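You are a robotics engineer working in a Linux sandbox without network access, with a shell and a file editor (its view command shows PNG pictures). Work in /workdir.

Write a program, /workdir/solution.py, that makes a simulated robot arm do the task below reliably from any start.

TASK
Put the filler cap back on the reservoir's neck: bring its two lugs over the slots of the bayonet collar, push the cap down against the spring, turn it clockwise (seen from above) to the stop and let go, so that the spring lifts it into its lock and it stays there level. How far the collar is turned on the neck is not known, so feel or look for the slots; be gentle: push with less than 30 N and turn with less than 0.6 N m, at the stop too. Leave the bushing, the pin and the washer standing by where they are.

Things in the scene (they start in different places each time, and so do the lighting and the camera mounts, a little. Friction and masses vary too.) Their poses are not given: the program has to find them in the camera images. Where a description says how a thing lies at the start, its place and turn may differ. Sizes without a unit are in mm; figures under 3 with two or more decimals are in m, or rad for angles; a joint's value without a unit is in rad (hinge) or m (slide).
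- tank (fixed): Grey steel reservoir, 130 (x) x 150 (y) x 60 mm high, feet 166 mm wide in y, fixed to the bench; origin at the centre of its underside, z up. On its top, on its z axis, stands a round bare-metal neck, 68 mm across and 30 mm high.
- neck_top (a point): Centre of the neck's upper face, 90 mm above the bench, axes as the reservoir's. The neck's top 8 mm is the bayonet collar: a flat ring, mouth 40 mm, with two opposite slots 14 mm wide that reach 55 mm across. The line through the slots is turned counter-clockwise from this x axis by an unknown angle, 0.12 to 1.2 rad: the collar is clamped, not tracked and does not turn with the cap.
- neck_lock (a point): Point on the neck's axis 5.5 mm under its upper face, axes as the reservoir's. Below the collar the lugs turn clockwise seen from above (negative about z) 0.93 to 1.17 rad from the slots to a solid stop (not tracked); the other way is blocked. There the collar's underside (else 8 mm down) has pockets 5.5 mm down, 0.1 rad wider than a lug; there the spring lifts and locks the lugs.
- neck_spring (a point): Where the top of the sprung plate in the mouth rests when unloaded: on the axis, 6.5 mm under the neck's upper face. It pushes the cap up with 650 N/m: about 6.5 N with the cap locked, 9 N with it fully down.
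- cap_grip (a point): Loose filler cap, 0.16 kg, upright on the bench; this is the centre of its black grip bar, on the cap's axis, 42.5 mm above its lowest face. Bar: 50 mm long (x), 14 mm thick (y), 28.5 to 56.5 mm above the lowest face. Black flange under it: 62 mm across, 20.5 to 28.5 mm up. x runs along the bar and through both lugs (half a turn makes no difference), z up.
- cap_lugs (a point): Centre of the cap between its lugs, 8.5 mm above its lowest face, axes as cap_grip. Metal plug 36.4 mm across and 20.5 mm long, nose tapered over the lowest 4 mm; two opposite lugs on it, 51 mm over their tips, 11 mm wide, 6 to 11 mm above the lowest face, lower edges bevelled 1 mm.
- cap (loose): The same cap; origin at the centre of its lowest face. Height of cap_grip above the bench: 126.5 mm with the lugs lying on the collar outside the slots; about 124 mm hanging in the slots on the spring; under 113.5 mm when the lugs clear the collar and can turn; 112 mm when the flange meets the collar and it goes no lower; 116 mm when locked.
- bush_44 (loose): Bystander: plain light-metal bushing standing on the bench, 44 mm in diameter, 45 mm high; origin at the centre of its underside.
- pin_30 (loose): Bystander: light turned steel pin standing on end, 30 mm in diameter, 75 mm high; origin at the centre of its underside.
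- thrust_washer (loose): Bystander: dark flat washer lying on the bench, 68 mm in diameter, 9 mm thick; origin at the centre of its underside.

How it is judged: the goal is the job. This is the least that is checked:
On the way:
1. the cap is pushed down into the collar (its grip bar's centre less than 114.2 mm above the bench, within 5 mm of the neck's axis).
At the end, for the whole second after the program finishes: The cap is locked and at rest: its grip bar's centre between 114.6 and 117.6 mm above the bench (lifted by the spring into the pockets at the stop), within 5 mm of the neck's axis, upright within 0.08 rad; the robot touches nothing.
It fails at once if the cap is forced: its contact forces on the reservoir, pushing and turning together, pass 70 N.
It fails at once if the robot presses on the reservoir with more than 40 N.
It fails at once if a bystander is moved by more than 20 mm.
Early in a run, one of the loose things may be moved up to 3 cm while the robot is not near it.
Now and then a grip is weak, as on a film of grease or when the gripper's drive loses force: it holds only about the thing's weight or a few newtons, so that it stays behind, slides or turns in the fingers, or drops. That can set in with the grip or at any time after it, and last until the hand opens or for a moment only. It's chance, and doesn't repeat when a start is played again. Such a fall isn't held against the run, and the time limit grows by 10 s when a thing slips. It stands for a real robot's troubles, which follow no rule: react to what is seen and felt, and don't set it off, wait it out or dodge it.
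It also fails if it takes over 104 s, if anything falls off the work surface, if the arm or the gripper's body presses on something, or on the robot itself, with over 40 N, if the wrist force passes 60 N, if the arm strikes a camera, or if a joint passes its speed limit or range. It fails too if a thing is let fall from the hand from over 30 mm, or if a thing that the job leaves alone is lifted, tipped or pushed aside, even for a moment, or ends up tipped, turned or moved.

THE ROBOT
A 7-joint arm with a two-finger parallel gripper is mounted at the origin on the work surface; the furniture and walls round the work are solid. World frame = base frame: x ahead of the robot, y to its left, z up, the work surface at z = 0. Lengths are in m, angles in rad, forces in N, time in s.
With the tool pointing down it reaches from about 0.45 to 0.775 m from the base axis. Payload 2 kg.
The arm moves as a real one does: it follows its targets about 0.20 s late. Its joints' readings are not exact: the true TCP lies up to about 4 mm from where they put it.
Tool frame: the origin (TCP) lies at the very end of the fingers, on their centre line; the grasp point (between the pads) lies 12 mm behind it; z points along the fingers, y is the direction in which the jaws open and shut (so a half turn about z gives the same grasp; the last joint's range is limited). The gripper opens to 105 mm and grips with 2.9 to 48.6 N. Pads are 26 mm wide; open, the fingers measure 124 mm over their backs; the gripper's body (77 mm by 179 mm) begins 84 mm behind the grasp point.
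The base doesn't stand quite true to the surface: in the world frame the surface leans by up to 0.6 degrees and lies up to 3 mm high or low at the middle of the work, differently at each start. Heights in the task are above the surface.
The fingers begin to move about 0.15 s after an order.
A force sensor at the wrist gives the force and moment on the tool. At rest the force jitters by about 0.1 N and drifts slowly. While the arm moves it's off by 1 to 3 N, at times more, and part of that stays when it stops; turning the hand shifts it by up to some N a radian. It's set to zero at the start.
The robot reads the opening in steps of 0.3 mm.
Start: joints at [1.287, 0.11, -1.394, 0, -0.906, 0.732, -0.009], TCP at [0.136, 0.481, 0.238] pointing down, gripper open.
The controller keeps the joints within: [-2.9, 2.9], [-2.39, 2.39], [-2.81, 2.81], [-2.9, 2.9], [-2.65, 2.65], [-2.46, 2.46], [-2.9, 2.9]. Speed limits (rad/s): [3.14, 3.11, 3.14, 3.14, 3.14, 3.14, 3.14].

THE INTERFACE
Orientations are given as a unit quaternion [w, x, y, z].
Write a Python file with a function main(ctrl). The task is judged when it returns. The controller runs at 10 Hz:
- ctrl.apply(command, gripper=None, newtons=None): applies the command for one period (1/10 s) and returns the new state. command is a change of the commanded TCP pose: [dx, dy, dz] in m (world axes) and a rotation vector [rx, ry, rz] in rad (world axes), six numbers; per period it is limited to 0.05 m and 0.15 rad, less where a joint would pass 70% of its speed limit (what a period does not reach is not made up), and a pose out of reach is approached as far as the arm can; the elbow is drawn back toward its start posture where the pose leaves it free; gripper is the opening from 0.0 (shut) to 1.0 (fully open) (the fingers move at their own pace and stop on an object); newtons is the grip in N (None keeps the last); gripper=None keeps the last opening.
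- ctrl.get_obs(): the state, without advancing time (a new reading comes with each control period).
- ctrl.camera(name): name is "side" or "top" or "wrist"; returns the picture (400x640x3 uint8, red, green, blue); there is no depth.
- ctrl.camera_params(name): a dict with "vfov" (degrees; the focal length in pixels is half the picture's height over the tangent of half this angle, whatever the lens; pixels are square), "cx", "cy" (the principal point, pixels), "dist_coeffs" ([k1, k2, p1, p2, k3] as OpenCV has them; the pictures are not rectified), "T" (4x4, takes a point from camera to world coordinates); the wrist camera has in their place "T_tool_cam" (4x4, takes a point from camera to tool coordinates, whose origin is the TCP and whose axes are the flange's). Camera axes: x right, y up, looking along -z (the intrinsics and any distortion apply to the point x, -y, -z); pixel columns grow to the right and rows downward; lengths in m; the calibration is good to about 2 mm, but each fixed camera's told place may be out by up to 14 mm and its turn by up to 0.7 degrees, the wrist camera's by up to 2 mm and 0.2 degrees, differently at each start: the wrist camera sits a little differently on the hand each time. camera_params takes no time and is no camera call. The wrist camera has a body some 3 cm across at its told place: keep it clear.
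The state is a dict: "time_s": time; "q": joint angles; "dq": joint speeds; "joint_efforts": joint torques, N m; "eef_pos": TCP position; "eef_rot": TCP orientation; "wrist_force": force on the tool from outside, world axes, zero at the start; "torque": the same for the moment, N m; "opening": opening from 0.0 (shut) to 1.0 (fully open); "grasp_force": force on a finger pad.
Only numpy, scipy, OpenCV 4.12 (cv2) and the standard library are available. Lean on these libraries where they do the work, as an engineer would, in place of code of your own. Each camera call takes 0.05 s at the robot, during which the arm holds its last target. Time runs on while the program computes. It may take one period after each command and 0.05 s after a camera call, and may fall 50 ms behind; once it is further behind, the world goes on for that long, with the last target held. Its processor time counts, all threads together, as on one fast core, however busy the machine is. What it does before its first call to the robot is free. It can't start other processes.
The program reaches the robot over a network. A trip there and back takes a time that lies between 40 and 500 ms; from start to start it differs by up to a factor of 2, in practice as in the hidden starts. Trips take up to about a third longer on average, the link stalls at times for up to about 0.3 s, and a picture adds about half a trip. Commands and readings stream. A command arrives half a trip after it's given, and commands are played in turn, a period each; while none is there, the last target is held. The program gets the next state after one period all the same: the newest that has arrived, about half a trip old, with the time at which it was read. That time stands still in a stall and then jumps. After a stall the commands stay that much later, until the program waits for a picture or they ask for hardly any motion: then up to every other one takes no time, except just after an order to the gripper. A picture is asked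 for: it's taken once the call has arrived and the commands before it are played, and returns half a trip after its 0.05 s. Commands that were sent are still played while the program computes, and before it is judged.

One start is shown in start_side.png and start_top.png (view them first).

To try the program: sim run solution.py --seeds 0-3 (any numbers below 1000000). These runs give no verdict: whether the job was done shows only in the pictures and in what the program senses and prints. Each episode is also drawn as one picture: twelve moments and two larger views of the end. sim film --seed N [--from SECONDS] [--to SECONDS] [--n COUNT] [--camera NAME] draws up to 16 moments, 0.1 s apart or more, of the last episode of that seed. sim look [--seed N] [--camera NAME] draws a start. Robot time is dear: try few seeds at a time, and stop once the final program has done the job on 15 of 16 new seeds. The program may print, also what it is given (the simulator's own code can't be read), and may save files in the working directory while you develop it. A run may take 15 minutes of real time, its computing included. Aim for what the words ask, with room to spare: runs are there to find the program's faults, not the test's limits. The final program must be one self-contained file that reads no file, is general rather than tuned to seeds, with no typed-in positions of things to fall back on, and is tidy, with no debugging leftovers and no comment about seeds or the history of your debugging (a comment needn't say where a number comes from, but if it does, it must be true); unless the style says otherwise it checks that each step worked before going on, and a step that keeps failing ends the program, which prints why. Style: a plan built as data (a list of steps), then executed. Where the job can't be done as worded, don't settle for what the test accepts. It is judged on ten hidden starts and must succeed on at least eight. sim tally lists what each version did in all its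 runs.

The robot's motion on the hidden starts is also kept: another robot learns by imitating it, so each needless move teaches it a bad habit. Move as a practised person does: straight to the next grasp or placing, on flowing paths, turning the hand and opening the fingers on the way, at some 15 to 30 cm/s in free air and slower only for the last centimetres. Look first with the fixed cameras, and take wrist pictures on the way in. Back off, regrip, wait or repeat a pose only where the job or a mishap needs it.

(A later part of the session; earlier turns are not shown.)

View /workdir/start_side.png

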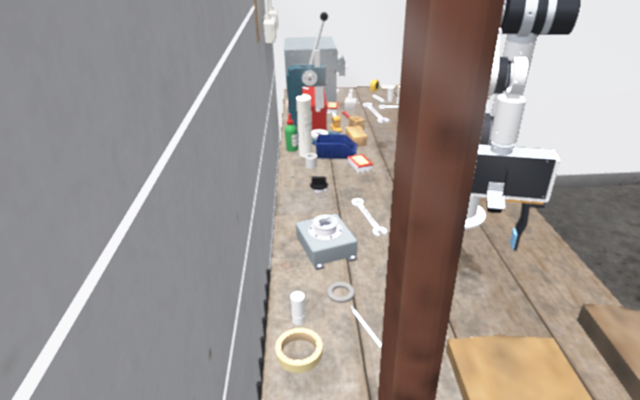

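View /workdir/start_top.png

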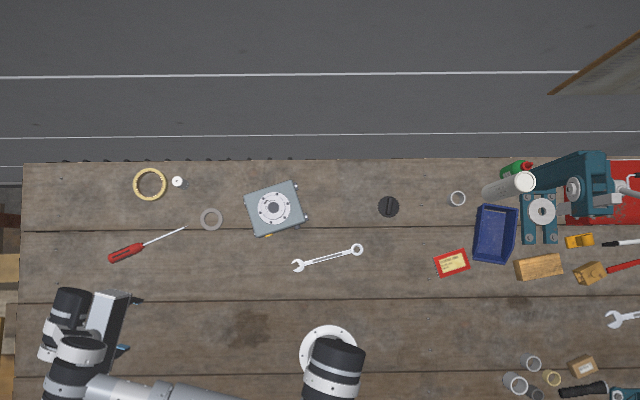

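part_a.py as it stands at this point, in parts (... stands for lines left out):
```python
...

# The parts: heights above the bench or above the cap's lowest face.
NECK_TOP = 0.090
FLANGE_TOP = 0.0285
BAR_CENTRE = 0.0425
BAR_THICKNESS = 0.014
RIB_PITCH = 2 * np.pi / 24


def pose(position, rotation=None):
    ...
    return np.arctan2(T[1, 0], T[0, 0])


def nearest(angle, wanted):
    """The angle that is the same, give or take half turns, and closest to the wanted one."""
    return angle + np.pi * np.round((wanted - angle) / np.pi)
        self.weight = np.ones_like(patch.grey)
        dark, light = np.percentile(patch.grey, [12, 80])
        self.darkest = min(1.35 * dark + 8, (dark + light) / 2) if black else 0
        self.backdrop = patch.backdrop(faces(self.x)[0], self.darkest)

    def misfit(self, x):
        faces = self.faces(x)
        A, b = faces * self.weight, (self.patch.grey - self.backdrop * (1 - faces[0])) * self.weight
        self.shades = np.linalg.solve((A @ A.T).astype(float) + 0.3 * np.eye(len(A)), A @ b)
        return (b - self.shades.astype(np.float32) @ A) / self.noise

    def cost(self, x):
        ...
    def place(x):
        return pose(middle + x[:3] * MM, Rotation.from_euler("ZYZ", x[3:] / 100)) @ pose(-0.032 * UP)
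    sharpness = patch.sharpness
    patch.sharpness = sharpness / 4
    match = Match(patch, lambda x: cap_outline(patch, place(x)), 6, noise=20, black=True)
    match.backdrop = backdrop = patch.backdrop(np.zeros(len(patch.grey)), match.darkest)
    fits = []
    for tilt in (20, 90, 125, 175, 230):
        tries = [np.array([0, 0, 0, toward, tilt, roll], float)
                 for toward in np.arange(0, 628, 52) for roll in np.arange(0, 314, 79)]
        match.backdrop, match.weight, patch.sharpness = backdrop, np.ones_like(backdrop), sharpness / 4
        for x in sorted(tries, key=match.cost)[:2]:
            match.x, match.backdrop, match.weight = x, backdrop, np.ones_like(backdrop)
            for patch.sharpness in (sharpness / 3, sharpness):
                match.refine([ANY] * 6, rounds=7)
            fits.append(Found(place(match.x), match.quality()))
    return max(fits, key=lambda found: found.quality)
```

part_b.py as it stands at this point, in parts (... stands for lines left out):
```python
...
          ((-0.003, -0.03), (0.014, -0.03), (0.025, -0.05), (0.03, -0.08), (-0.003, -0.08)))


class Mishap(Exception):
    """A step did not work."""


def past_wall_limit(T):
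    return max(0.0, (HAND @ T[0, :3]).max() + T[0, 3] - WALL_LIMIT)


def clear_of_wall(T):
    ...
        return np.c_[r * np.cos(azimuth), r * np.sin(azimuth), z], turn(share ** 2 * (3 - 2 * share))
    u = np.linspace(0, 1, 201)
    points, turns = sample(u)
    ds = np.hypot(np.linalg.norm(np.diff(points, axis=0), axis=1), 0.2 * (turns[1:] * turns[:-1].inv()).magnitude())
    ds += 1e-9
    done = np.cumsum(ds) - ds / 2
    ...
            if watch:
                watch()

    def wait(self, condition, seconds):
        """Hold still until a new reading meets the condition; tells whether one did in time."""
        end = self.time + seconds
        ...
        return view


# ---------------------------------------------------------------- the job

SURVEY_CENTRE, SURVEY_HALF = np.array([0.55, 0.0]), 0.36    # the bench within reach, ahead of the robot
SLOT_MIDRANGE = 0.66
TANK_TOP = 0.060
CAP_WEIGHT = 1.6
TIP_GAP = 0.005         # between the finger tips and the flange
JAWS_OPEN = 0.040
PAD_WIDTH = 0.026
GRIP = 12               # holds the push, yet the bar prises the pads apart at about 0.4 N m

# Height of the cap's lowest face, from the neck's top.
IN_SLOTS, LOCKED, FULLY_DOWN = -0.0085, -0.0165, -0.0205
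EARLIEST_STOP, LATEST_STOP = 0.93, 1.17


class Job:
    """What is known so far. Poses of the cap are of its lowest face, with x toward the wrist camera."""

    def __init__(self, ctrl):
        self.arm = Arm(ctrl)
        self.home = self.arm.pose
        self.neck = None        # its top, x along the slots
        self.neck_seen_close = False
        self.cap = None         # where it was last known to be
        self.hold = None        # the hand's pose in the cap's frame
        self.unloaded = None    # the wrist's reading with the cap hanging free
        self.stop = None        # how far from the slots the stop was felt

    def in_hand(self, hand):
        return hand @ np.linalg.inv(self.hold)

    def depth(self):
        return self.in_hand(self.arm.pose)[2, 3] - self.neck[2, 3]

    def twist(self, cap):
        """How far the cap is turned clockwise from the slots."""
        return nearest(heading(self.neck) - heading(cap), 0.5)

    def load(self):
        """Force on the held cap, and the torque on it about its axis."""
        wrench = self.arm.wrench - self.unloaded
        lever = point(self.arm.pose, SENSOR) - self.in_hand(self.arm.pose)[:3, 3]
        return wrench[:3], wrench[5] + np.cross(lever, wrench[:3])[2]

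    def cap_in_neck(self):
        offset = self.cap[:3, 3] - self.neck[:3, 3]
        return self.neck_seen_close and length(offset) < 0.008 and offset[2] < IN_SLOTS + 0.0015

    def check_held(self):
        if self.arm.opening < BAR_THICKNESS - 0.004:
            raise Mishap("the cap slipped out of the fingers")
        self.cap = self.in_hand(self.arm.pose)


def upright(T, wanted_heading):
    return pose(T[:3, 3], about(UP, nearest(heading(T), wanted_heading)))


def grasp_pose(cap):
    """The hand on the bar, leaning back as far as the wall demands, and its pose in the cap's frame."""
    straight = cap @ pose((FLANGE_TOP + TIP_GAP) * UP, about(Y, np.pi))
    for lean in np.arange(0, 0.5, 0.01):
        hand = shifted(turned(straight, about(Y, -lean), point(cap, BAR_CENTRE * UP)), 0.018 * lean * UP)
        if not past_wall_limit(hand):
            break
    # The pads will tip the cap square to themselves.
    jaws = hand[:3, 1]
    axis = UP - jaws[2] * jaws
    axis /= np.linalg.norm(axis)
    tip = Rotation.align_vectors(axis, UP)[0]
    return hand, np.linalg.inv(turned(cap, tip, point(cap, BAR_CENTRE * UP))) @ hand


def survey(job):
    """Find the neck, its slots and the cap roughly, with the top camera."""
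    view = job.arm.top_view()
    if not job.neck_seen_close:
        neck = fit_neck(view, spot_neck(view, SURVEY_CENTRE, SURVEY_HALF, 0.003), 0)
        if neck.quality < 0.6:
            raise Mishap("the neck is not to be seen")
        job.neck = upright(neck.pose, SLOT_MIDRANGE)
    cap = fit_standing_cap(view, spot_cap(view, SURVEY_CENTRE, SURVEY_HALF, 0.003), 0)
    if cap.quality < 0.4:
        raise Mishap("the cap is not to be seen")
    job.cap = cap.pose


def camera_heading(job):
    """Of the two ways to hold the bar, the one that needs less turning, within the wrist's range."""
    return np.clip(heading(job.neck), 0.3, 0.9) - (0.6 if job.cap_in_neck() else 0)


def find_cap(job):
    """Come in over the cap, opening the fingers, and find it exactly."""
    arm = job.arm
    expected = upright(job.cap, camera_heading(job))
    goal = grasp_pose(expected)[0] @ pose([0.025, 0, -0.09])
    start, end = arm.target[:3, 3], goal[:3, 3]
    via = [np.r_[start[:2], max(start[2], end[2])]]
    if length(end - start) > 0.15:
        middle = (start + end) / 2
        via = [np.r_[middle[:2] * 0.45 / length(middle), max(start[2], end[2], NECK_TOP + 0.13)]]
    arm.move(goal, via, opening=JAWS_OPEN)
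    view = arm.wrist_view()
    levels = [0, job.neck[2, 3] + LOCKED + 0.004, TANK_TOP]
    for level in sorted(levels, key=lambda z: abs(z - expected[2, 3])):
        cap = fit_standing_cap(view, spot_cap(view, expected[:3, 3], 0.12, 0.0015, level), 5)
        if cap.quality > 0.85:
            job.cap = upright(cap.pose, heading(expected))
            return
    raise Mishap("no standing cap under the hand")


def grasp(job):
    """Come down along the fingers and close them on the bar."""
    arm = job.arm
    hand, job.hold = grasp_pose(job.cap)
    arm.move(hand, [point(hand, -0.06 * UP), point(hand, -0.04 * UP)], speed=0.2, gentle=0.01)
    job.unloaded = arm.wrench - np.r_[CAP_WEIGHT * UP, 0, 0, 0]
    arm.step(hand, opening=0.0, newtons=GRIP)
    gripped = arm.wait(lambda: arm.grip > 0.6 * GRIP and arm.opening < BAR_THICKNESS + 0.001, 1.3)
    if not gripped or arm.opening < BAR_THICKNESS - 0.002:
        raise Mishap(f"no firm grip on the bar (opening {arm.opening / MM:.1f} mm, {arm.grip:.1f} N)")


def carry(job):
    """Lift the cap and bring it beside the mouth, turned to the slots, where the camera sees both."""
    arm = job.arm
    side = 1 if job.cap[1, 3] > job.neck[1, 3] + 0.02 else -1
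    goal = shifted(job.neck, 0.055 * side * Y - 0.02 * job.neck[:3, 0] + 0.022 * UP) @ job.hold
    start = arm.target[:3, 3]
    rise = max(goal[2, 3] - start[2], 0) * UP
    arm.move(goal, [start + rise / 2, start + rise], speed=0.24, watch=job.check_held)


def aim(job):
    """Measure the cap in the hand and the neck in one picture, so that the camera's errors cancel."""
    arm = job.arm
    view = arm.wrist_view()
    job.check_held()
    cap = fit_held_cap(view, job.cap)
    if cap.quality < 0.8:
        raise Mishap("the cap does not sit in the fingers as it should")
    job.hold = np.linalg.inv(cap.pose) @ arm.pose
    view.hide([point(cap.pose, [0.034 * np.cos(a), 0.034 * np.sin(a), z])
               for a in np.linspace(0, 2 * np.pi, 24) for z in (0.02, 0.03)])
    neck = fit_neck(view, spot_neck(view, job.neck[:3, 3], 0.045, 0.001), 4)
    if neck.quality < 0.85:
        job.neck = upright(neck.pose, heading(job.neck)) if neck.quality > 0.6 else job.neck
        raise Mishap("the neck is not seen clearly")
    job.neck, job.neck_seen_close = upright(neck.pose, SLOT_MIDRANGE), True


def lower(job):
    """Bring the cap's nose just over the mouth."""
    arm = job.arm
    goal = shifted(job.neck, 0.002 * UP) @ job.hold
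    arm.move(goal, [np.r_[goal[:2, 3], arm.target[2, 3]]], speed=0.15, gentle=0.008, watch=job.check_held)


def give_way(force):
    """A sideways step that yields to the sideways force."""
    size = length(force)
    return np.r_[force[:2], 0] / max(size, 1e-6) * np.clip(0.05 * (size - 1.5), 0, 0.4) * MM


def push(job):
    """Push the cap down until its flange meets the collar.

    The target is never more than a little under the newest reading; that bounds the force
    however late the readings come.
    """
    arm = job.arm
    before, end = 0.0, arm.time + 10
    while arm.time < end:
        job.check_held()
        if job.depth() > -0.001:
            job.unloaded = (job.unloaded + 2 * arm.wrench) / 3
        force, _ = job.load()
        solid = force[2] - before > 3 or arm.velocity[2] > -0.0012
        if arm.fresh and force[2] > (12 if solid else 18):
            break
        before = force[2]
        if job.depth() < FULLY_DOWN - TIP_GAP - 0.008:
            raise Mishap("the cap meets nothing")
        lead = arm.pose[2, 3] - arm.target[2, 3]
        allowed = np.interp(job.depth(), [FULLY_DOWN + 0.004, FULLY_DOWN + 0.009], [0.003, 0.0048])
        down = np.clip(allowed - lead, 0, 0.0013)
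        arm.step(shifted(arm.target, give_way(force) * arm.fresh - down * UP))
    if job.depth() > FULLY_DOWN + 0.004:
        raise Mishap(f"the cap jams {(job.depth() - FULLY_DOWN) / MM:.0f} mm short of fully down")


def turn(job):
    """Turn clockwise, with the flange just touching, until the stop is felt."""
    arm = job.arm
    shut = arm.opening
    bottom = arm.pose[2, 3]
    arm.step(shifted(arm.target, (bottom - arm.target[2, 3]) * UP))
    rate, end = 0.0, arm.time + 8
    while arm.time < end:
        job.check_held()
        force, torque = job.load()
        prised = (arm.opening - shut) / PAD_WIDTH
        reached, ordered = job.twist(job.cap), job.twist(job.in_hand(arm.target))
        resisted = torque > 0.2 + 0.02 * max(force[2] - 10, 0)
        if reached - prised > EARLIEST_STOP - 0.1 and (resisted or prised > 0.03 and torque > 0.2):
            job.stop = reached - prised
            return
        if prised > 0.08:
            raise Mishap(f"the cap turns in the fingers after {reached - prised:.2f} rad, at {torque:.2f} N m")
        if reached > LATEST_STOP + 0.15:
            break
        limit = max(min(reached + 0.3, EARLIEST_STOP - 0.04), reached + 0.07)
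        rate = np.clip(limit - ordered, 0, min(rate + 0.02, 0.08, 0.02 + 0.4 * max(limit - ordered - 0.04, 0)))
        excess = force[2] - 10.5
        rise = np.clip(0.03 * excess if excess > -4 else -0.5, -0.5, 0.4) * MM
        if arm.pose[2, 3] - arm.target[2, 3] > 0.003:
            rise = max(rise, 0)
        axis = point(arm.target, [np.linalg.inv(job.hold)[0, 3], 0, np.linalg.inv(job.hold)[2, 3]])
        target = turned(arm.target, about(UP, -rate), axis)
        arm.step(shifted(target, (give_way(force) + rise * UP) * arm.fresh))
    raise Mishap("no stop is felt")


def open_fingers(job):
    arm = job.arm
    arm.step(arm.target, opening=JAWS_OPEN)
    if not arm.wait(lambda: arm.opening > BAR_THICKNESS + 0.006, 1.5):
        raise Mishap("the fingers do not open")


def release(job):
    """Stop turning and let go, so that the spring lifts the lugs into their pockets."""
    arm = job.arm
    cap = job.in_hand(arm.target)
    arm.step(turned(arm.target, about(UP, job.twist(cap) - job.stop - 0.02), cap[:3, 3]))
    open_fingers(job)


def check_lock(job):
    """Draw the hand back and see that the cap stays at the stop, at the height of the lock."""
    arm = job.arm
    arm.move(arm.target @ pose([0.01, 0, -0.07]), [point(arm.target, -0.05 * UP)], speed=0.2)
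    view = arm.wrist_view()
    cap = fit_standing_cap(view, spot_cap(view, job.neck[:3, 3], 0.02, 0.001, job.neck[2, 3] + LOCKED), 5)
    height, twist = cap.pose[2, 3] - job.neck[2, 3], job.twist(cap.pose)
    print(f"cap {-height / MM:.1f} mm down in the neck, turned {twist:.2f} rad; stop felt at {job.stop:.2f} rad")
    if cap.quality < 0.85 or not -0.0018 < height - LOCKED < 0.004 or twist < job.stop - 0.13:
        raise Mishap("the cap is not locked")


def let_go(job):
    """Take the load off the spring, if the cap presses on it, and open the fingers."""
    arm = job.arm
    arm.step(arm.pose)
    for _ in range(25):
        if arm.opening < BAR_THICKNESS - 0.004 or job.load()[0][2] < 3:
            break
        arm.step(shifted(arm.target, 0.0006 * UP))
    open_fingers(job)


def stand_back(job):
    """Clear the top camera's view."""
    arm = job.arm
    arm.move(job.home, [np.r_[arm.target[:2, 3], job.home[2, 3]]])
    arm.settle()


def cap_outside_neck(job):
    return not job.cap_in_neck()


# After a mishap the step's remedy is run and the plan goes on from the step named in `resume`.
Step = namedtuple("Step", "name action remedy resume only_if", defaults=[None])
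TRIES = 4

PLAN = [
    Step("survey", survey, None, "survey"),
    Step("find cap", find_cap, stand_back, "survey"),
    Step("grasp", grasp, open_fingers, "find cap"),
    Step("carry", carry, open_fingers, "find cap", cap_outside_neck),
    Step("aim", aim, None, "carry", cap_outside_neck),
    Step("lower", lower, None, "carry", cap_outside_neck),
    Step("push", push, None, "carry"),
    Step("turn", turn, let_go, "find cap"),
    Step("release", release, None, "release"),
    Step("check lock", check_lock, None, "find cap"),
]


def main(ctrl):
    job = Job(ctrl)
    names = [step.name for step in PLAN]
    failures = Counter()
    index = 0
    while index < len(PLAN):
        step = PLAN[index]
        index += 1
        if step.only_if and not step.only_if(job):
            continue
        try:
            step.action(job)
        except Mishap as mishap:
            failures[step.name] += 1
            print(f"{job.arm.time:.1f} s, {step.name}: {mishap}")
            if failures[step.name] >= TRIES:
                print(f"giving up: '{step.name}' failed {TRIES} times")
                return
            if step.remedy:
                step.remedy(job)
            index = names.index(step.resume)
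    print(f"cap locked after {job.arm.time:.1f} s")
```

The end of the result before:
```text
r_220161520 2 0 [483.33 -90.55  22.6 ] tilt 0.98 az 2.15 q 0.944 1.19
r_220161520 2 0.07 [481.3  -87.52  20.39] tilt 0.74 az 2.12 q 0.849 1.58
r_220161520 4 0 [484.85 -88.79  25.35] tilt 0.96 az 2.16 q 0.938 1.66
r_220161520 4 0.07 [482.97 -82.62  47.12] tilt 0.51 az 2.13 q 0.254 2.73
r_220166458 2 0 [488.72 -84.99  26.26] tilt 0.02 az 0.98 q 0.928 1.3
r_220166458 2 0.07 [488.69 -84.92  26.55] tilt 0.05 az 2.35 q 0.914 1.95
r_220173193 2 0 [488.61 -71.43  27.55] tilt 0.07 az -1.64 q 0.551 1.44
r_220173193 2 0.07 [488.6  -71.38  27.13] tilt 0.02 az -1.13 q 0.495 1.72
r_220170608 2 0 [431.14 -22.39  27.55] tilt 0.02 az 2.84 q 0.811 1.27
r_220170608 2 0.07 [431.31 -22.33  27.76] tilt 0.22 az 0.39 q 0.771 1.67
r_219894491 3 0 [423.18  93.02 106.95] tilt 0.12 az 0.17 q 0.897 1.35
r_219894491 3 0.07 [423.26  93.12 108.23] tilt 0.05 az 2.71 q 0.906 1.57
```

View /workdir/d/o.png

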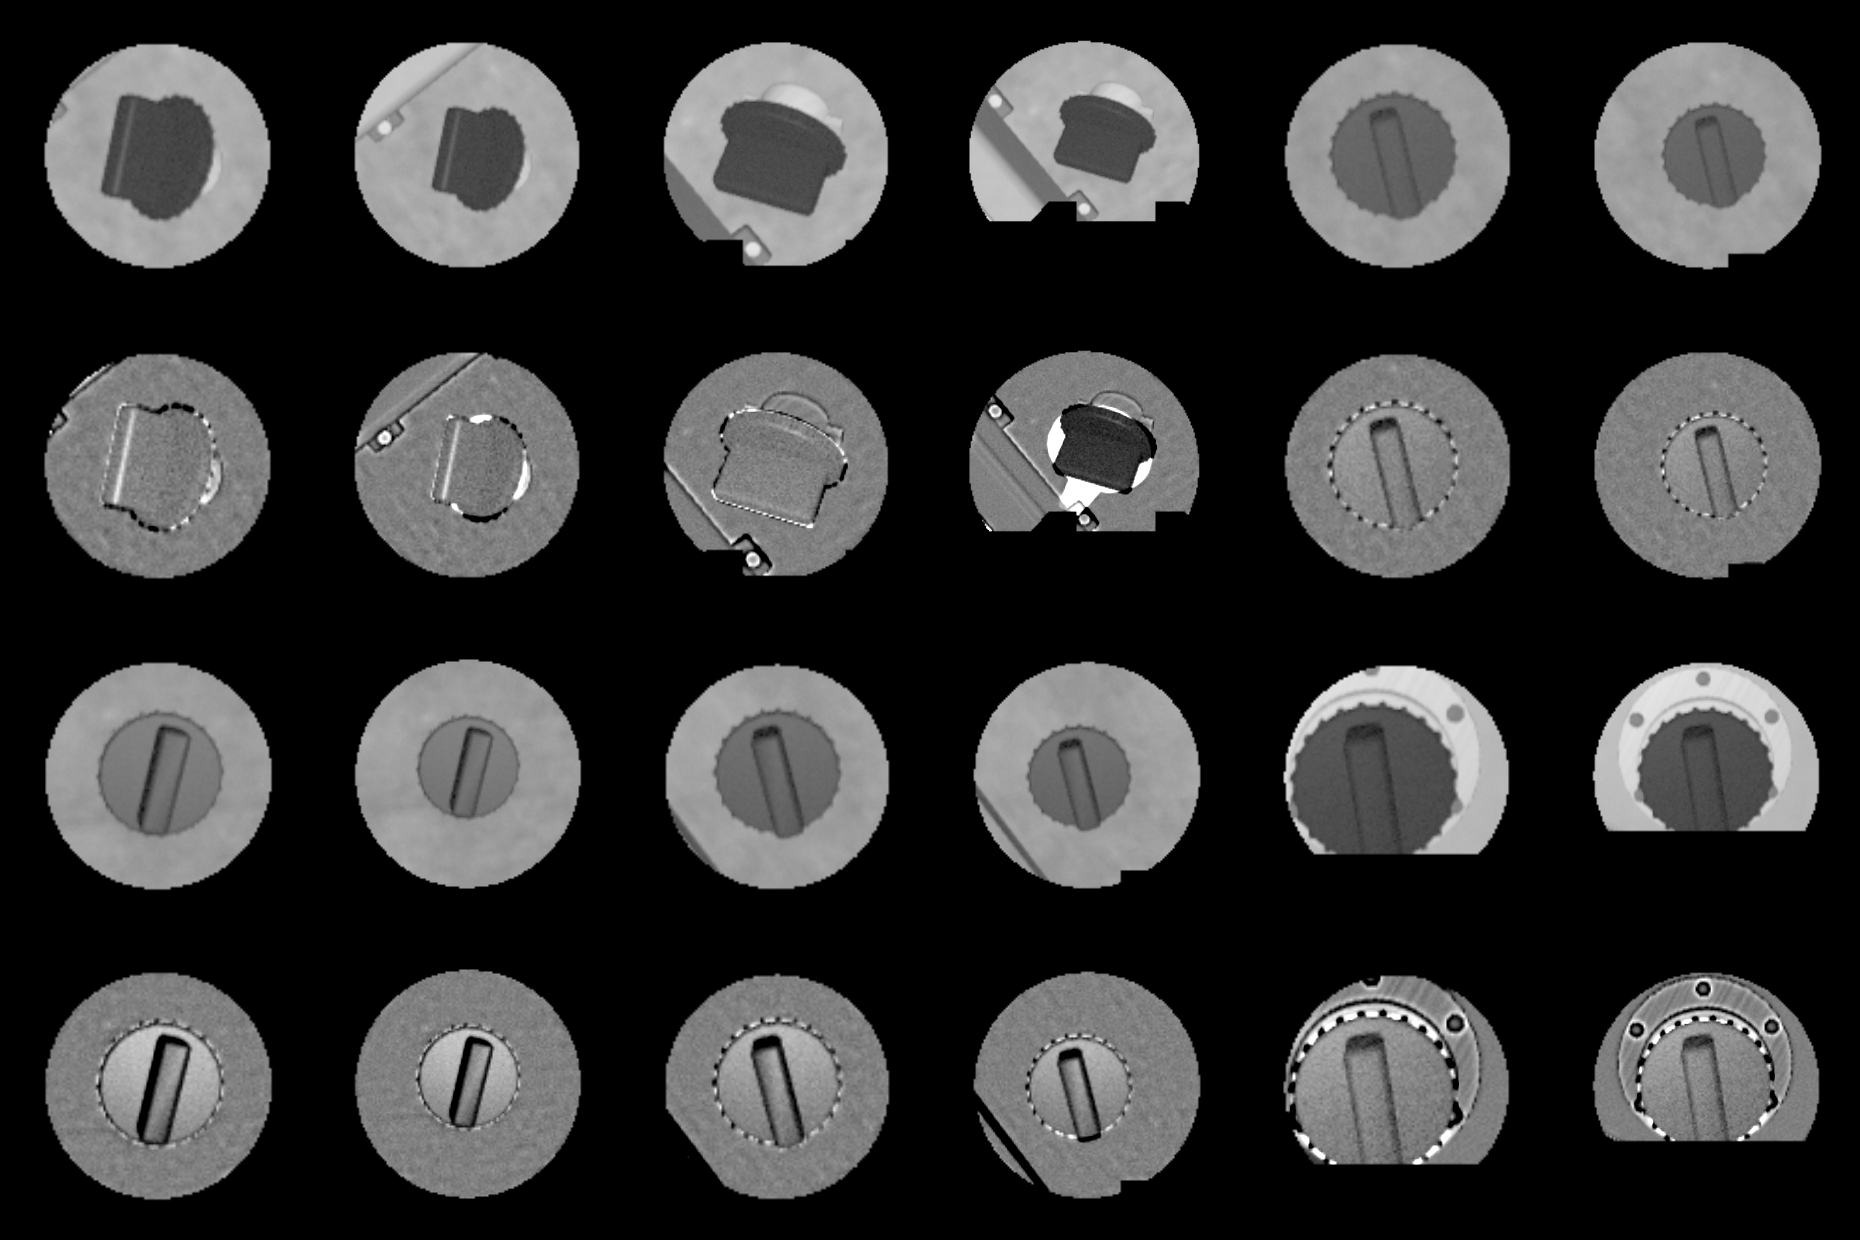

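```bash
cd /workdir; python - <<'E'
s=open('part_a.py').read()
s=s.replace('''def nearest(''','''def tilt(T):
    """How far the z axis leans from upright, and toward which heading."""
    return np.arctan2(length(T[:2, 2]), T[2, 2]), np.arctan2(T[1, 2], T[0, 2])


def nearest(''')
s=s.replace("for tilt in (20,","for lean in (20,").replace("toward, tilt, roll]","toward, lean, roll]")
s=s.replace('''            for patch.sharpness in (sharpness / 3, sharpness):
                match.refine''','''            for share in (0.33, 1):
                patch.sharpness = share * sharpness
                match.refine''')
s=s.replace("    patch.sharpness = sharpness / 4\n    match","    match").replace("match.backdrop = backdrop = patch","backdrop = patch")
s=s.replace("FLANGE_TOP = 0.0285\n","FLANGE_CENTRE = 0.0245\nFLANGE_TOP = 0.0285\n").replace("BAR_THICKNESS = 0.014\n","BAR_THICKNESS = 0.014\nFLANGE_WIDTH = 0.062\n")
s=s.replace("self.shades = np","shades = np").replace("self.shades.astype","shades.astype")
open('part_a.py','w').write(s)

s=open('part_b.py').read()
s=s[:s.index("# ---------------------------------------------------------------- the job")]
s=s.replace('''class Mishap(Exception):
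    """A step did not work."""
''','''class Mishap(Exception):
    """A step did not work. It may name another recovery than the step's usual one."""

    def __init__(self, message, recovery=None):
        super().__init__(message)
        self.recovery = recovery
''').replace("0.2 * (turns[1:]","0.22 * (turns[1:]")
s=s.replace('''    def wait(self''','''    def feel_way(self, goal):
        """Creep to the goal where something may be in the way; tells whether it was reached untouched."""
        self.settle()
        at_start = self.wrench[:3]
        for target in path(self.target, goal, (), 0.009, 0):
            self.step(target)
            if np.linalg.norm(self.wrench[:3] - at_start) > 5:
                self.step(self.pose)
                return False
        return True

    def wait(self''')
s+='''# ---------------------------------------------------------------- the job

SURVEY_CENTRE, SURVEY_HALF = np.array([0.55, 0.0]), 0.36    # the bench within reach, ahead of the robot
SLOT_MIDRANGE = 0.66
TANK_TOP = 0.060
TANK_REACH = 0.12       # from the neck's axis, beyond the reservoir's corners
CAP_WEIGHT = 1.6
TIP_GAP = 0.005         # between the finger tips and the flange
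JAWS_CLEAR = 0.026      # how much wider than the thing held the fingers open
PAD_WIDTH = 0.026
GRIP = 12               # holds the push, yet the bar prises the pads apart at about 0.4 N m

# Height of the cap's lowest face, from the neck's top.
IN_SLOTS, LOCKED, FULLY_DOWN = -0.0085, -0.0165, -0.0205
EARLIEST_STOP, LATEST_STOP = 0.93, 1.17

# Points on the cap that it can rest on: nose, flange, lugs and bar.
CAP_HULL = MM * np.array(
    [[r * np.cos(a), r * np.sin(a), z] for a in np.linspace(0, 2 * np.pi, 24)
     for r, z in ((15, 0), (18.2, 4), (31.5, 21), (31.5, 28))]
    + [[i * x, j * y, z] for i in (-1, 1) for j in (-1, 1) for x, y, z in ((25.5, 5.5, 6), (25, 7, 56.5))])


class Job:
    """What is known so far. Poses of the cap are of its lowest face, with x toward the wrist camera."""

    def __init__(self, ctrl):
        self.arm = Arm(ctrl)
        self.home = self.arm.pose
        self.neck = None        # its top, x along the slots
        self.neck_seen_close = False
        self.cap = None         # where it was last known to be
        self.hold = None        # the hand's pose in the cap's frame
        self.width = BAR_THICKNESS      # of the part gripped last
        self.unloaded = None    # the wrist's reading with the cap hanging free
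        self.stop = None        # how far from the slots the stop was felt

    def in_hand(self, hand):
        return hand @ np.linalg.inv(self.hold)

    def depth(self):
        return self.in_hand(self.arm.pose)[2, 3] - self.neck[2, 3]

    def twist(self, cap):
        """How far the cap is turned clockwise from the slots."""
        return nearest(heading(self.neck) - heading(cap), 0.5)

    def load(self):
        """Force on the held cap, and the torque on it about its axis."""
        wrench = self.arm.wrench - self.unloaded
        lever = point(self.arm.pose, SENSOR) - self.in_hand(self.arm.pose)[:3, 3]
        return wrench[:3], wrench[5] + np.cross(lever, wrench[:3])[2]

    def from_neck(self):
        return self.cap[:3, 3] - self.neck[:3, 3]

    def cap_in_neck(self):
        offset = self.from_neck()
        return self.neck_seen_close and length(offset) < 0.008 and offset[2] < IN_SLOTS + 0.0015

    def check_held(self):
        if self.arm.opening < self.width - 0.004:
            self.cap = pose(self.cap[:3, 3], about(UP, heading(self.cap)))
            self.cap[2, 3] = TANK_TOP if length(self.from_neck()) < TANK_REACH else 0
            raise Mishap("the cap slipped out of the fingers", PICK_UP_AGAIN)
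        self.cap = self.in_hand(self.arm.pose)


def upright(T, wanted_heading):
    return pose(T[:3, 3], about(UP, nearest(heading(T), wanted_heading)))


def grasp_pose(cap):
    """The hand on the bar, leaning back as far as the wall demands, and its pose in the cap's frame."""
    straight, bar = cap @ pose((FLANGE_TOP + TIP_GAP) * UP, about(Y, np.pi)), point(cap, BAR_CENTRE * UP)
    for lean in np.arange(0, 0.5, 0.01):
        hand = shifted(turned(straight, about(Y, -lean), bar), 0.018 * lean * UP)
        if not past_wall_limit(hand):
            break
    jaws = hand[:3, 1]
    squared_by_pads = turned(cap, Rotation.align_vectors(UP - jaws[2] * jaws, UP)[0], bar)
    return hand, np.linalg.inv(squared_by_pads) @ hand


def easiest_heading(job):
    """The heading to take the bar by, as nearly as it allows: little turning, within the wrist's range."""
    if job.cap_in_neck():
        return heading(job.neck) - 0.5
    return np.clip(heading(job.neck), 0.1, np.arctan2(job.cap[1, 3], job.cap[0, 3]) + 0.8)


def close_fingers(job, width):
    arm = job.arm
    job.width, job.unloaded = width, arm.wrench - np.r_[CAP_WEIGHT * UP, 0, 0, 0]
    slack = 0.001 + 0.08 * width
    arm.step(arm.target, opening=0.0, newtons=GRIP)
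    if not arm.wait(lambda: arm.grip > 0.7 * GRIP and arm.opening < width + slack, 1.5) or arm.opening < width - slack:
        raise Mishap(f"no firm grip (opening {arm.opening / MM:.1f} mm, {arm.grip:.1f} N)")


def open_fingers(job):
    arm = job.arm
    arm.step(arm.target, opening=job.width + JAWS_CLEAR)
    if not arm.wait(lambda: arm.opening > job.width + 0.006, 1.5):
        raise Mishap("the fingers do not open")


def survey(job):
    """Find the neck, its slots and the cap roughly, with the top camera."""
    view = job.arm.top_view()
    if not job.neck_seen_close:
        neck = fit_neck(view, spot_neck(view, SURVEY_CENTRE, SURVEY_HALF, 0.003), 0)
        if neck.quality < 0.6:
            raise Mishap("the neck is not to be seen")
        job.neck = upright(neck.pose, SLOT_MIDRANGE)
    cap = fit_standing_cap(view, spot_cap(view, SURVEY_CENTRE, SURVEY_HALF, 0.003), 0)
    if cap.quality < 0.4:
        raise Mishap("the cap is not to be seen")
    job.cap = cap.pose
    if length(job.from_neck()) < TANK_REACH:
        job.cap[2, 3] = TANK_TOP


def cap_in_view(job, view):
    """The cap's pose: standing on the bench, the reservoir or the neck, or else fallen over."""
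    around = job.cap[:3, 3]
    levels = sorted([0, TANK_TOP, NECK_TOP + IN_SLOTS], key=lambda level: abs(level - around[2]))
    spots = []
    for level in levels:
        spot = spot_cap(view, around, 0.15, 0.0015, level)
        if level == 0 or length(spot - job.neck[:3, 3]) < TANK_REACH:
            spots.append(spot)
            cap = fit_standing_cap(view, spot, 5)
            if cap.quality > 0.92:
                return cap.pose
    cap = max((fit_fallen_cap(view, spot + 0.03 * UP) for spot in spots), key=lambda found: found.quality)
    if tilt(cap.pose)[0] < FALLEN:
        cap = fit_standing_cap(view, point(cap.pose, FLANGE_CENTRE * UP) - FLANGE_CENTRE * UP, 5)
    if cap.quality < 0.75:
        raise Mishap("no cap is to be seen under the hand")
    return cap.pose


def find_cap(job):
    """Come in over the cap, setting the fingers, and find it exactly; from nearer, if it lies far off."""
    arm = job.arm
    for _ in range(2):
        wanted = easiest_heading(job)
        expected = upright(job.cap, wanted)
        goal = grasp_pose(expected)[0] @ pose([0.025, 0, -0.09])
        start, end = arm.target[:3, 3], goal[:3, 3]
        via = np.r_[start[:2], max(start[2], end[2])]
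        if length(end - start) > 0.2:
            middle = (start + end)[:2] / 2
            via = np.r_[0.45 * middle / length(middle), max(via[2], NECK_TOP + 0.13)]
        arm.move(goal, [via], opening=BAR_THICKNESS + JAWS_CLEAR)
        job.cap = cap_in_view(job, arm.wrist_view())
        if not cap_fallen(job):
            job.cap = upright(job.cap, 0.85 * easiest_heading(job) + 0.15 * heading(expected))
        if np.linalg.norm(job.cap[:3, 3] - expected[:3, 3]) < 0.075:
            return


def stand_up(job):
    """Pinch a fallen cap across its flange, and tip it back onto its nose on the free bench."""
    arm = job.arm
    facing = about(UP, nearest(tilt(job.cap)[1], 0.4))
    hand = pose(point(job.cap, FLANGE_CENTRE * UP) - 0.009 * UP, facing * about(Y, np.pi))
    if past_wall_limit(hand) > 0.006:
        raise Mishap("the fallen cap lies too near the wall")
    over = shifted(hand, 0.05 * UP)
    arm.move(over, [over[:3, 3] + 0.05 * UP], opening=FLANGE_WIDTH + JAWS_CLEAR - 0.008)
    if not arm.feel_way(hand):
        raise Mishap("something is in the way beside the fallen cap")
    job.hold = np.linalg.inv(job.cap) @ arm.target
    close_fingers(job, FLANGE_WIDTH)
    put_down(job)
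    find_cap(job)
    if cap_fallen(job):
        raise Mishap("the cap still lies on its side", Recovery(None, "stand cap up"))


def grasp(job):
    """Come down along the fingers and close them on the bar."""
    hand, job.hold = grasp_pose(job.cap)
    job.arm.move(hand, [point(hand, -0.06 * UP), point(hand, -0.04 * UP)], speed=0.2, gentle=0.01)
    close_fingers(job, BAR_THICKNESS)


def carry(job):
    """Lift the cap and bring it beside the mouth, turned to the slots, where the camera sees both."""
    arm = job.arm
    side = 1 if job.from_neck()[1] > 0.02 else -1
    goal = shifted(job.neck, 0.055 * side * Y - 0.02 * job.neck[:3, 0] + 0.022 * UP) @ job.hold
    start = arm.target[:3, 3]
    rise = max(goal[2, 3] - start[2], 0) * UP
    arm.move(goal, [start + rise / 2, start + rise], speed=0.24, watch=job.check_held)


def aim(job):
    """Measure the cap in the hand and the neck in one picture, so that the camera's errors cancel."""
    arm = job.arm
    view = arm.wrist_view()
    job.check_held()
    cap = fit_held_cap(view, job.cap)
    if cap.quality < 0.75 or tilt(cap.pose)[0] > FALLEN:
        raise Mishap("the cap sits askew in the fingers", Recovery(put_down, "find cap"))
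    job.hold = np.linalg.inv(cap.pose) @ arm.pose
    view.hide([point(cap.pose, 1.08 * corner) for corner in CAP_HULL])
    neck = fit_neck(view, spot_neck(view, job.neck[:3, 3], 0.045, 0.001), 4)
    if neck.quality > 0.6:
        job.neck = upright(neck.pose, SLOT_MIDRANGE)
    if neck.quality < 0.85:
        raise Mishap("the neck is not seen clearly")
    job.neck_seen_close = True


def lower(job):
    """Bring the cap's nose just over the mouth."""
    arm = job.arm
    goal = shifted(job.neck, 0.002 * UP) @ job.hold
    arm.move(goal, [np.r_[goal[:2, 3], max(arm.target[2, 3], goal[2, 3] + 0.02)]], speed=0.15, gentle=0.008,
             watch=job.check_held)


def give_way(force):
    """A sideways step that yields to the sideways force."""
    size = length(force)
    return np.r_[force[:2], 0] / max(size, 1e-6) * np.clip(0.05 * (size - 1.5), 0, 0.4) * MM


def push(job):
    """Push the cap down until its flange meets the collar.

    The target is never more than a little under the newest reading; that bounds the force
    however late the readings come.
    """
    arm = job.arm
    deepest = FULLY_DOWN - (job.hold[2, 3] - FLANGE_TOP) - 0.006    # should it slide up in the fingers
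    before, end = 0.0, arm.time + 10
    while True:
        job.check_held()
        if job.depth() > -0.001 and arm.velocity[2] < -0.003:
            job.unloaded = (job.unloaded + 2 * arm.wrench) / 3
        force, _ = job.load()
        solid = force[2] - before > 3 or arm.velocity[2] > -0.0012
        if arm.fresh and force[2] > (12 if solid else 18):
            break
        if job.depth() < deepest or arm.time > end:
            raise Mishap("the collar is not felt")
        before = force[2]
        lead = np.interp(job.depth(), [FULLY_DOWN + 0.004, FULLY_DOWN + 0.009], [0.003, 0.0048])
        down = np.clip(arm.target[2, 3] - (arm.pose[2, 3] - lead), 0, 0.0013)
        arm.step(shifted(arm.target, give_way(force) * arm.fresh - down * UP))
    if job.depth() > FULLY_DOWN + 0.004:
        raise Mishap(f"the cap jams {(job.depth() - FULLY_DOWN) / MM:.0f} mm short of fully down")


def turn(job):
    """Turn clockwise, with the flange just touching, until the stop is felt."""
    arm = job.arm
    shut = arm.opening
    axis = np.linalg.inv(job.hold)[:3, 3] * [1, 0, 1]       # the fingers have centred the bar
    arm.step(shifted(arm.target, (arm.pose[2, 3] - arm.target[2, 3]) * UP))
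    rate, end = 0.0, arm.time + 8
    while True:
        job.check_held()
        force, torque = job.load()
        prised = (arm.opening - shut) / PAD_WIDTH
        reached, ordered = job.twist(job.cap), job.twist(job.in_hand(arm.target))
        friction = 0.2 + 0.02 * max(force[2] - 10, 0)
        if reached - prised > EARLIEST_STOP - 0.1 and torque > (0.2 if prised > 0.03 else friction):
            job.stop = reached - prised
            return
        if prised > 0.08:
            raise Mishap(f"the cap turns in the fingers after {reached - prised:.2f} rad, at {torque:.2f} N m")
        if reached > LATEST_STOP + 0.15 or arm.time > end:
            raise Mishap("no stop is felt")
        # Briskly up to where the stop can be, then only a little ahead of the newest reading.
        room = max(min(reached + 0.3, EARLIEST_STOP - 0.04), reached + 0.07) - ordered
        rate = np.clip(room, 0, min(rate + 0.02, 0.08, 0.02 + 0.4 * max(room - 0.04, 0)))
        # Keep pressing with a little more than the spring's force; follow the cap if it slides.
        rise = min(0.03 * (force[2] - 10.5), 0.4) * MM if force[2] > 6.5 else -0.5 * MM
        if arm.pose[2, 3] - arm.target[2, 3] > 0.003:
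            rise = max(rise, 0)
        target = turned(arm.target, about(UP, -rate), point(arm.target, axis))
        arm.step(shifted(target, (give_way(force) + rise * UP) * arm.fresh))


def release(job):
    """Stop turning and let go, so that the spring lifts the lugs into their pockets."""
    arm = job.arm
    cap = job.in_hand(arm.target)
    arm.step(turned(arm.target, about(UP, job.twist(cap) - job.stop - 0.02), cap[:3, 3]))
    open_fingers(job)


def check_lock(job):
    """Draw the hand back and see that the cap stays at the stop, at the height of the lock."""
    arm = job.arm
    arm.move(arm.target @ pose([0.01, 0, -0.07]), [point(arm.target, -0.05 * UP)], speed=0.2)
    view = arm.wrist_view()
    cap = fit_standing_cap(view, spot_cap(view, job.neck[:3, 3], 0.02, 0.001, job.neck[2, 3] + LOCKED), 5)
    height, twist = cap.pose[2, 3] - job.neck[2, 3], job.twist(cap.pose)
    print(f"cap {-height / MM:.1f} mm down in the neck, turned {twist:.2f} rad; stop felt at {job.stop:.2f} rad")
    if cap.quality < 0.8 or not -0.0018 < height - LOCKED < 0.004 or twist < job.stop - 0.13:
        raise Mishap("the cap is not locked")


# ---------------------------------------------------------------- remedies

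def stand_back(job):
    """Clear the top camera's view."""
    arm = job.arm
    arm.move(job.home, [np.r_[arm.target[:2, 3], job.home[2, 3]]] * 2)
    arm.settle()


def back_off(job):
    """Open the fingers and draw them up."""
    open_fingers(job)
    job.arm.move(shifted(job.arm.target, 0.05 * UP), speed=0.15)


def unload_spring(job):
    """Rise until the spring no longer pushes on the hand, so that it cannot fling the cap out."""
    arm = job.arm
    arm.step(arm.pose)
    for _ in range(25):
        job.check_held()
        if job.load()[0][2] < 3:
            return
        arm.step(shifted(arm.target, 0.0006 * UP))


def let_go(job):
    unload_spring(job)
    open_fingers(job)


def lift_out(job):
    """Draw a jammed cap out of the mouth; if it holds fast, leave it there."""
    arm = job.arm
    unload_spring(job)
    if not arm.feel_way(shifted(arm.target, max(0.003 - job.depth(), 0.003) * UP)):
        raise Mishap("the cap does not come out", PICK_UP_AGAIN)
    job.check_held()


def put_down(job):
    """Set the cap on the bench beside the reservoir, as nearly upright as the hand can lean."""
    arm = job.arm
    cap = job.in_hand(arm.target)
    lean, toward = tilt(cap)
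    attitude = rotation_of(cap)
    if lean > FALLEN:
        away = 1.3      # tipping it back from this heading leans the hand away from wall and reservoir
        attitude = about(UP, away) * about(Y, -min(lean, 0.65)) * about(UP, -toward) * attitude
    place = np.array([min(job.neck[0, 3] + 0.02, 0.49), job.neck[1, 3] - TANK_REACH - 0.065, 0])
    place[2] = job.neck[2, 3] - NECK_TOP - attitude.apply(CAP_HULL)[:, 2].min()
    goal = pose(place, attitude) @ job.hold
    start, over = arm.target[:3, 3], shifted(goal, 0.025 * UP)
    height = max(start[2], NECK_TOP + 0.08)
    arm.move(shifted(arm.target, (height - start[2]) * UP), speed=0.2, watch=job.check_held)
    arm.move(over, [np.r_[over[:2, 3], height]] * 2, speed=0.2, watch=job.check_held)
    arm.feel_way(shifted(goal, -0.002 * UP))
    open_fingers(job)
    arm.move(arm.target @ pose(-0.06 * UP), speed=0.15)
    job.cap = pose(place * [1, 1, 0], about(UP, heading(cap)))


# ---------------------------------------------------------------- the plan

def cap_fallen(job):
    return tilt(job.cap)[0] > FALLEN


def cap_outside_neck(job):
    return not job.cap_in_neck()


# After a mishap the recovery's remedy is run, and the plan goes on from the step it names.
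Recovery = namedtuple("Recovery", "remedy resume")
Step = namedtuple("Step", "name action recovery only_if", defaults=[None])
PICK_UP_AGAIN = Recovery(open_fingers, "find cap")
TRIES = 4

PLAN = [
    Step("survey", survey, Recovery(None, "survey")),
    Step("find cap", find_cap, Recovery(stand_back, "survey")),
    Step("stand cap up", stand_up, Recovery(back_off, "find cap"), only_if=cap_fallen),
    Step("grasp", grasp, PICK_UP_AGAIN),
    Step("carry", carry, Recovery(None, "carry"), only_if=cap_outside_neck),
    Step("aim", aim, Recovery(None, "carry"), only_if=cap_outside_neck),
    Step("lower", lower, Recovery(None, "carry"), only_if=cap_outside_neck),
    Step("push", push, Recovery(lift_out, "carry")),
    Step("turn", turn, Recovery(let_go, "find cap")),
    Step("release", release, Recovery(None, "release")),
    Step("check lock", check_lock, Recovery(None, "find cap")),
]


def main(ctrl):
    job = Job(ctrl)
    names = [step.name for step in PLAN]
    failures = Counter()
    index, recovery = 0, None
    while index < len(PLAN):
        step = PLAN[index]
        try:
            if recovery:
                if recovery.remedy:
                    recovery.remedy(job)
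                index, recovery = names.index(recovery.resume), None
            else:
                if not step.only_if or step.only_if(job):
                    step.action(job)
                index += 1
        except Mishap as mishap:
            print(f"{job.arm.time:.1f} s, {step.name}: {mishap}")
            failures[step.name] += 1
            if failures[step.name] >= TRIES:
                print(f"giving up: '{step.name}' failed {TRIES} times")
                return
            recovery = mishap.recovery or step.recovery
    print(f"cap locked after {job.arm.time:.1f} s")
'''
s=s.replace("GRIP = 12 ","FALLEN = 0.2            # a cap that leans more than this is not taken by its bar\nGRIP = 12 ")
open('part_b.py','w').write(s)
E
sh mk; (cat dev.py; echo "KS=[12,16,20,28]"; cat drop.py) > devdrop.py; sim run devdrop.py --seeds 3,8,9,10 | grep -v fit_neck
```

```text
seed 3: ran (48.24 s, 2.53 s of it while the program computed)
  peaks (forces smoothed over 0.04 s; joint_speed as a share of its limit): {'wrist_N': 15.64, 'joint_speed': 0.31}
  printed:
        fit_standing_cap [ 486.9 -146.5    0. ] h0.499 tilt0.00 q0.916
        fit_standing_cap [ 507.4 -145.6   -2.1] h0.480 tilt0.00 q0.962
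       find cap 0.0-4.5 
       grasp 4.5-6.4 
       carry 6.4-7.9 
        fit_held_cap [470.4 -38.9 112.3] h0.982 tilt0.00 q0.947
       aim 7.9-8.6 hold [ 0.  -1.2 33.7]
    DROP at 28 [ 0.472 -0.034  0.146]
       push 9.9-20.0 depth 8.6 Fz -2.9..2.0 Flat 1.4 Tz 0.02 off [0. 0.]
    20.0 s, push: the collar is not felt
    20.7 s, push: the cap does not come out
        fit_standing_cap [467.5  12.9 -56.2] h0.742 tilt0.00 q0.597
        fit_fallen_cap [453.6  -2.4  15.4] h2.111 tilt1.91 q0.269
       find cap 21.1-22.6 
    22.6 s, find cap: no cap is to be seen under the hand
        fit_standing_cap [ 414.  -141.1    0. ] h2.495 tilt0.00 q0.922
        fit_standing_cap [ 415.5 -130.7   -2.7] h2.472 tilt0.00 q0.948
       find cap 26.8-31.4 
       grasp 31.4-33.2 
       carry 33.2-35.6 
        fit_held_cap [471.  -29.9 110.6] h0.963 tilt0.00 q0.950
       aim 35.6-36.2 hold [ 0.1 -1.2 33.6]
       push 37.5-40.8 depth -19.4 Fz -0.4..12.4 Flat 2.7 Tz 0.01 off [-0.1  0. ]
       turn 40.8-44.9 depth -19.5 Fz 9.1..16.9 Flat 4.8 Tz 0.28 off [0.8 0.6]
       release 44.9-45.4 depth -19.6 Fz 1.7..12.4 Flat 7.8 Tz 0.33 off [0.8 0.6]
        fit_standing_cap [484.6  42.5  71.8] h2.941 tilt0.00 q0.900
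    cap 16.4 mm down in the neck, turned 1.16 rad; stop felt at 1.17 rad
    cap locked after 46.8 s
    REC r_220769019
seed 8: ran (26.67 s, 1.52 s of it while the program computed)
  peaks (forces smoothed over 0.04 s; joint_speed as a share of its limit): {'wrist_N': 16.49, 'joint_speed': 0.2}
  printed:
        fit_standing_cap [ 473.  -228.2    0. ] h0.286 tilt0.00 q0.943
        fit_standing_cap [ 488.  -218.1   -0.8] h0.271 tilt0.00 q0.969
       find cap 0.0-5.3 
       grasp 5.3-7.1 
       carry 7.1-9.3 
    DROP at 28 [0.414 0.118 0.15 ]
        fit_held_cap [404.3 130.9  90.5] h0.412 tilt0.00 q0.762
       aim 9.3-9.9 hold [-2.2 -1.7 55.9]
    10.7 s, lower: the cap slipped out of the fingers
        fit_standing_cap [402.1 128.6  59.8] h0.417 tilt0.00 q0.958
       find cap 11.2-12.5 
       grasp 12.5-14.2 
       carry 14.2-14.9 
        fit_held_cap [402.6 136.9 111.3] h0.418 tilt0.00 q0.940
       aim 14.9-15.4 hold [ 0.  -1.8 33.8]
       push 16.6-20.0 depth -20.2 Fz -0.2..13.2 Flat 3.0 Tz 0.01 off [-0.1 -0. ]
       turn 20.0-23.4 depth -20.2 Fz 11.3..17.7 Flat 4.1 Tz 0.26 off [ 1.4 -0.4]
       release 23.4-23.9 depth -20.4 Fz 1.1..10.4 Flat 3.9 Tz 0.37 off [ 1.4 -0.4]
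        fit_standing_cap [423.5 199.   72.8] h2.486 tilt0.00 q0.934
    cap 17.0 mm down in the neck, turned 1.07 rad; stop felt at 1.08 rad
    cap locked after 25.2 s
    REC r_220729961
seed 9: ran (57.09 s, 23.54 s of it while the program computed)
  peaks (forces smoothed over 0.04 s; joint_speed as a share of its limit): {'wrist_N': 4.9, 'joint_speed': 0.3}
  printed:
        fit_standing_cap [ 547.  -112.5    0. ] h0.821 tilt0.00 q0.871
        fit_standing_cap [ 554.7 -112.3    1.7] h0.805 tilt0.00 q0.874
        fit_fallen_cap [ 558.  -112.3    7.6] h0.922 tilt0.15 q0.594
        fit_standing_cap [ 554.7 -112.     3.7] h0.802 tilt0.00 q0.825
       find cap 0.0-4.7 
       grasp 4.7-7.7 
    DROP at 12 [ 0.557 -0.104  0.081]
       carry 7.7-9.1 
    9.1 s, carry: the cap slipped out of the fingers
        fit_standing_cap [532.3  23.3  -2.4] h3.109 tilt0.00 q0.533
        fit_standing_cap [585.2 117.1 100.6] h2.594 tilt0.00 q0.061
        fit_fallen_cap [528.2 -10.4  27.5] h2.796 tilt2.04 q0.404
        fit_fallen_cap [601.3  98.2 158.7] h1.604 tilt0.89 q0.198
       find cap 9.6-11.1 
    11.1 s, find cap: no cap is to be seen under the hand
        fit_standing_cap [538.8  29.2   0. ] h0.004 tilt0.00 q0.512
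        fit_standing_cap [ 5.319e+02  2.350e+01 -2.000e-01] h0.006 tilt0.00 q0.499
        fit_standing_cap [484.9 162.   57.3] h0.470 tilt0.00 q0.331
        fit_standing_cap [588.8 164.5  96.4] h0.781 tilt0.00 q-0.163
        fit_fallen_cap [526.4  -9.8  33.2] h2.945 tilt2.22 q0.613
        fit_fallen_cap [477.2 172.   43.6] h0.368 tilt0.22 q0.108
        fit_fallen_cap [578.6 161.2 112.5] h1.739 tilt0.52 q0.415
       find cap 18.3-22.4 
    22.4 s, find cap: no cap is to be seen under the hand
        fit_standing_cap [538.8  29.2   0. ] h0.006 tilt0.00 q0.509
        fit_standing_cap [5.32e+02 2.34e+01 5.00e-01] h0.009 tilt0.00 q0.501
        fit_standing_cap [485.1 161.6  57.9] h0.472 tilt0.00 q0.333
        fit_standing_cap [588.5 161.3  97.2] h0.781 tilt0.00 q-0.261
        fit_fallen_cap [526.6  -9.9  33.6] h2.943 tilt2.22 q0.617
        fit_fallen_cap [477.1 171.9  43.4] h0.372 tilt0.22 q0.105
        fit_fallen_cap [578.2 156.6 113.9] h1.709 tilt0.47 q0.369
       find cap 32.0-36.1 
    36.1 s, find cap: no cap is to be seen under the hand
        fit_standing_cap [538.7  29.3   0. ] h0.020 tilt0.00 q0.511
        fit_standing_cap [5.319e+02 2.350e+01 3.000e-01] h0.014 tilt0.00 q0.500
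        fit_standing_cap [485.1 161.7  57.8] h0.471 tilt0.00 q0.333
        fit_standing_cap [588.5 161.5  97.2] h0.783 tilt0.00 q-0.270
        fit_fallen_cap [526.4  -9.9  32.5] h2.945 tilt2.22 q0.590
        fit_fallen_cap [477.3 172.   43.3] h0.368 tilt0.22 q0.110
        fit_fallen_cap [578.  156.7 114.4] h1.714 tilt0.48 q0.347
       find cap 45.4-49.5 
    49.5 s, find cap: no cap is to be seen under the hand
    giving up: 'find cap' failed 4 times
    REC r_220798163
seed 10: stopped at 10.67 s: the force at the wrist passed 60 N (10.67 s, 0.87 s of it while the program computed)
  peaks (forces smoothed over 0.04 s; joint_speed as a share of its limit): {'wrist_N': 63.91, 'joint_speed': 0.2}
  printed:
        fit_standing_cap [ 411.7 -191.4    0. ] h3.124 tilt0.00 q0.971
        fit_standing_cap [ 419.7 -218.9   -1.4] h3.108 tilt0.00 q0.978
       find cap 0.0-5.0 
       grasp 5.0-6.9 
       carry 6.9-7.6 
    7.6 s, carry: the cap slipped out of the fingers
    DROP at 20 [ 0.436 -0.171  0.117]
        fit_standing_cap [ 418.3 -215.1   -1.2] h0.007 tilt0.00 q0.975
       find cap 8.1-9.5 
       grasp 9.5-10.6 
    REC r_220714432
seed 3 drawn, picture: /workdir/pics/film_28_3.png
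seed 8 drawn, picture: /workdir/pics/film_28_8.png
seed 9 drawn, picture: /workdir/pics/film_28_9.png
seed 10 drawn, picture: /workdir/pics/film_28_10.png
4 run
```

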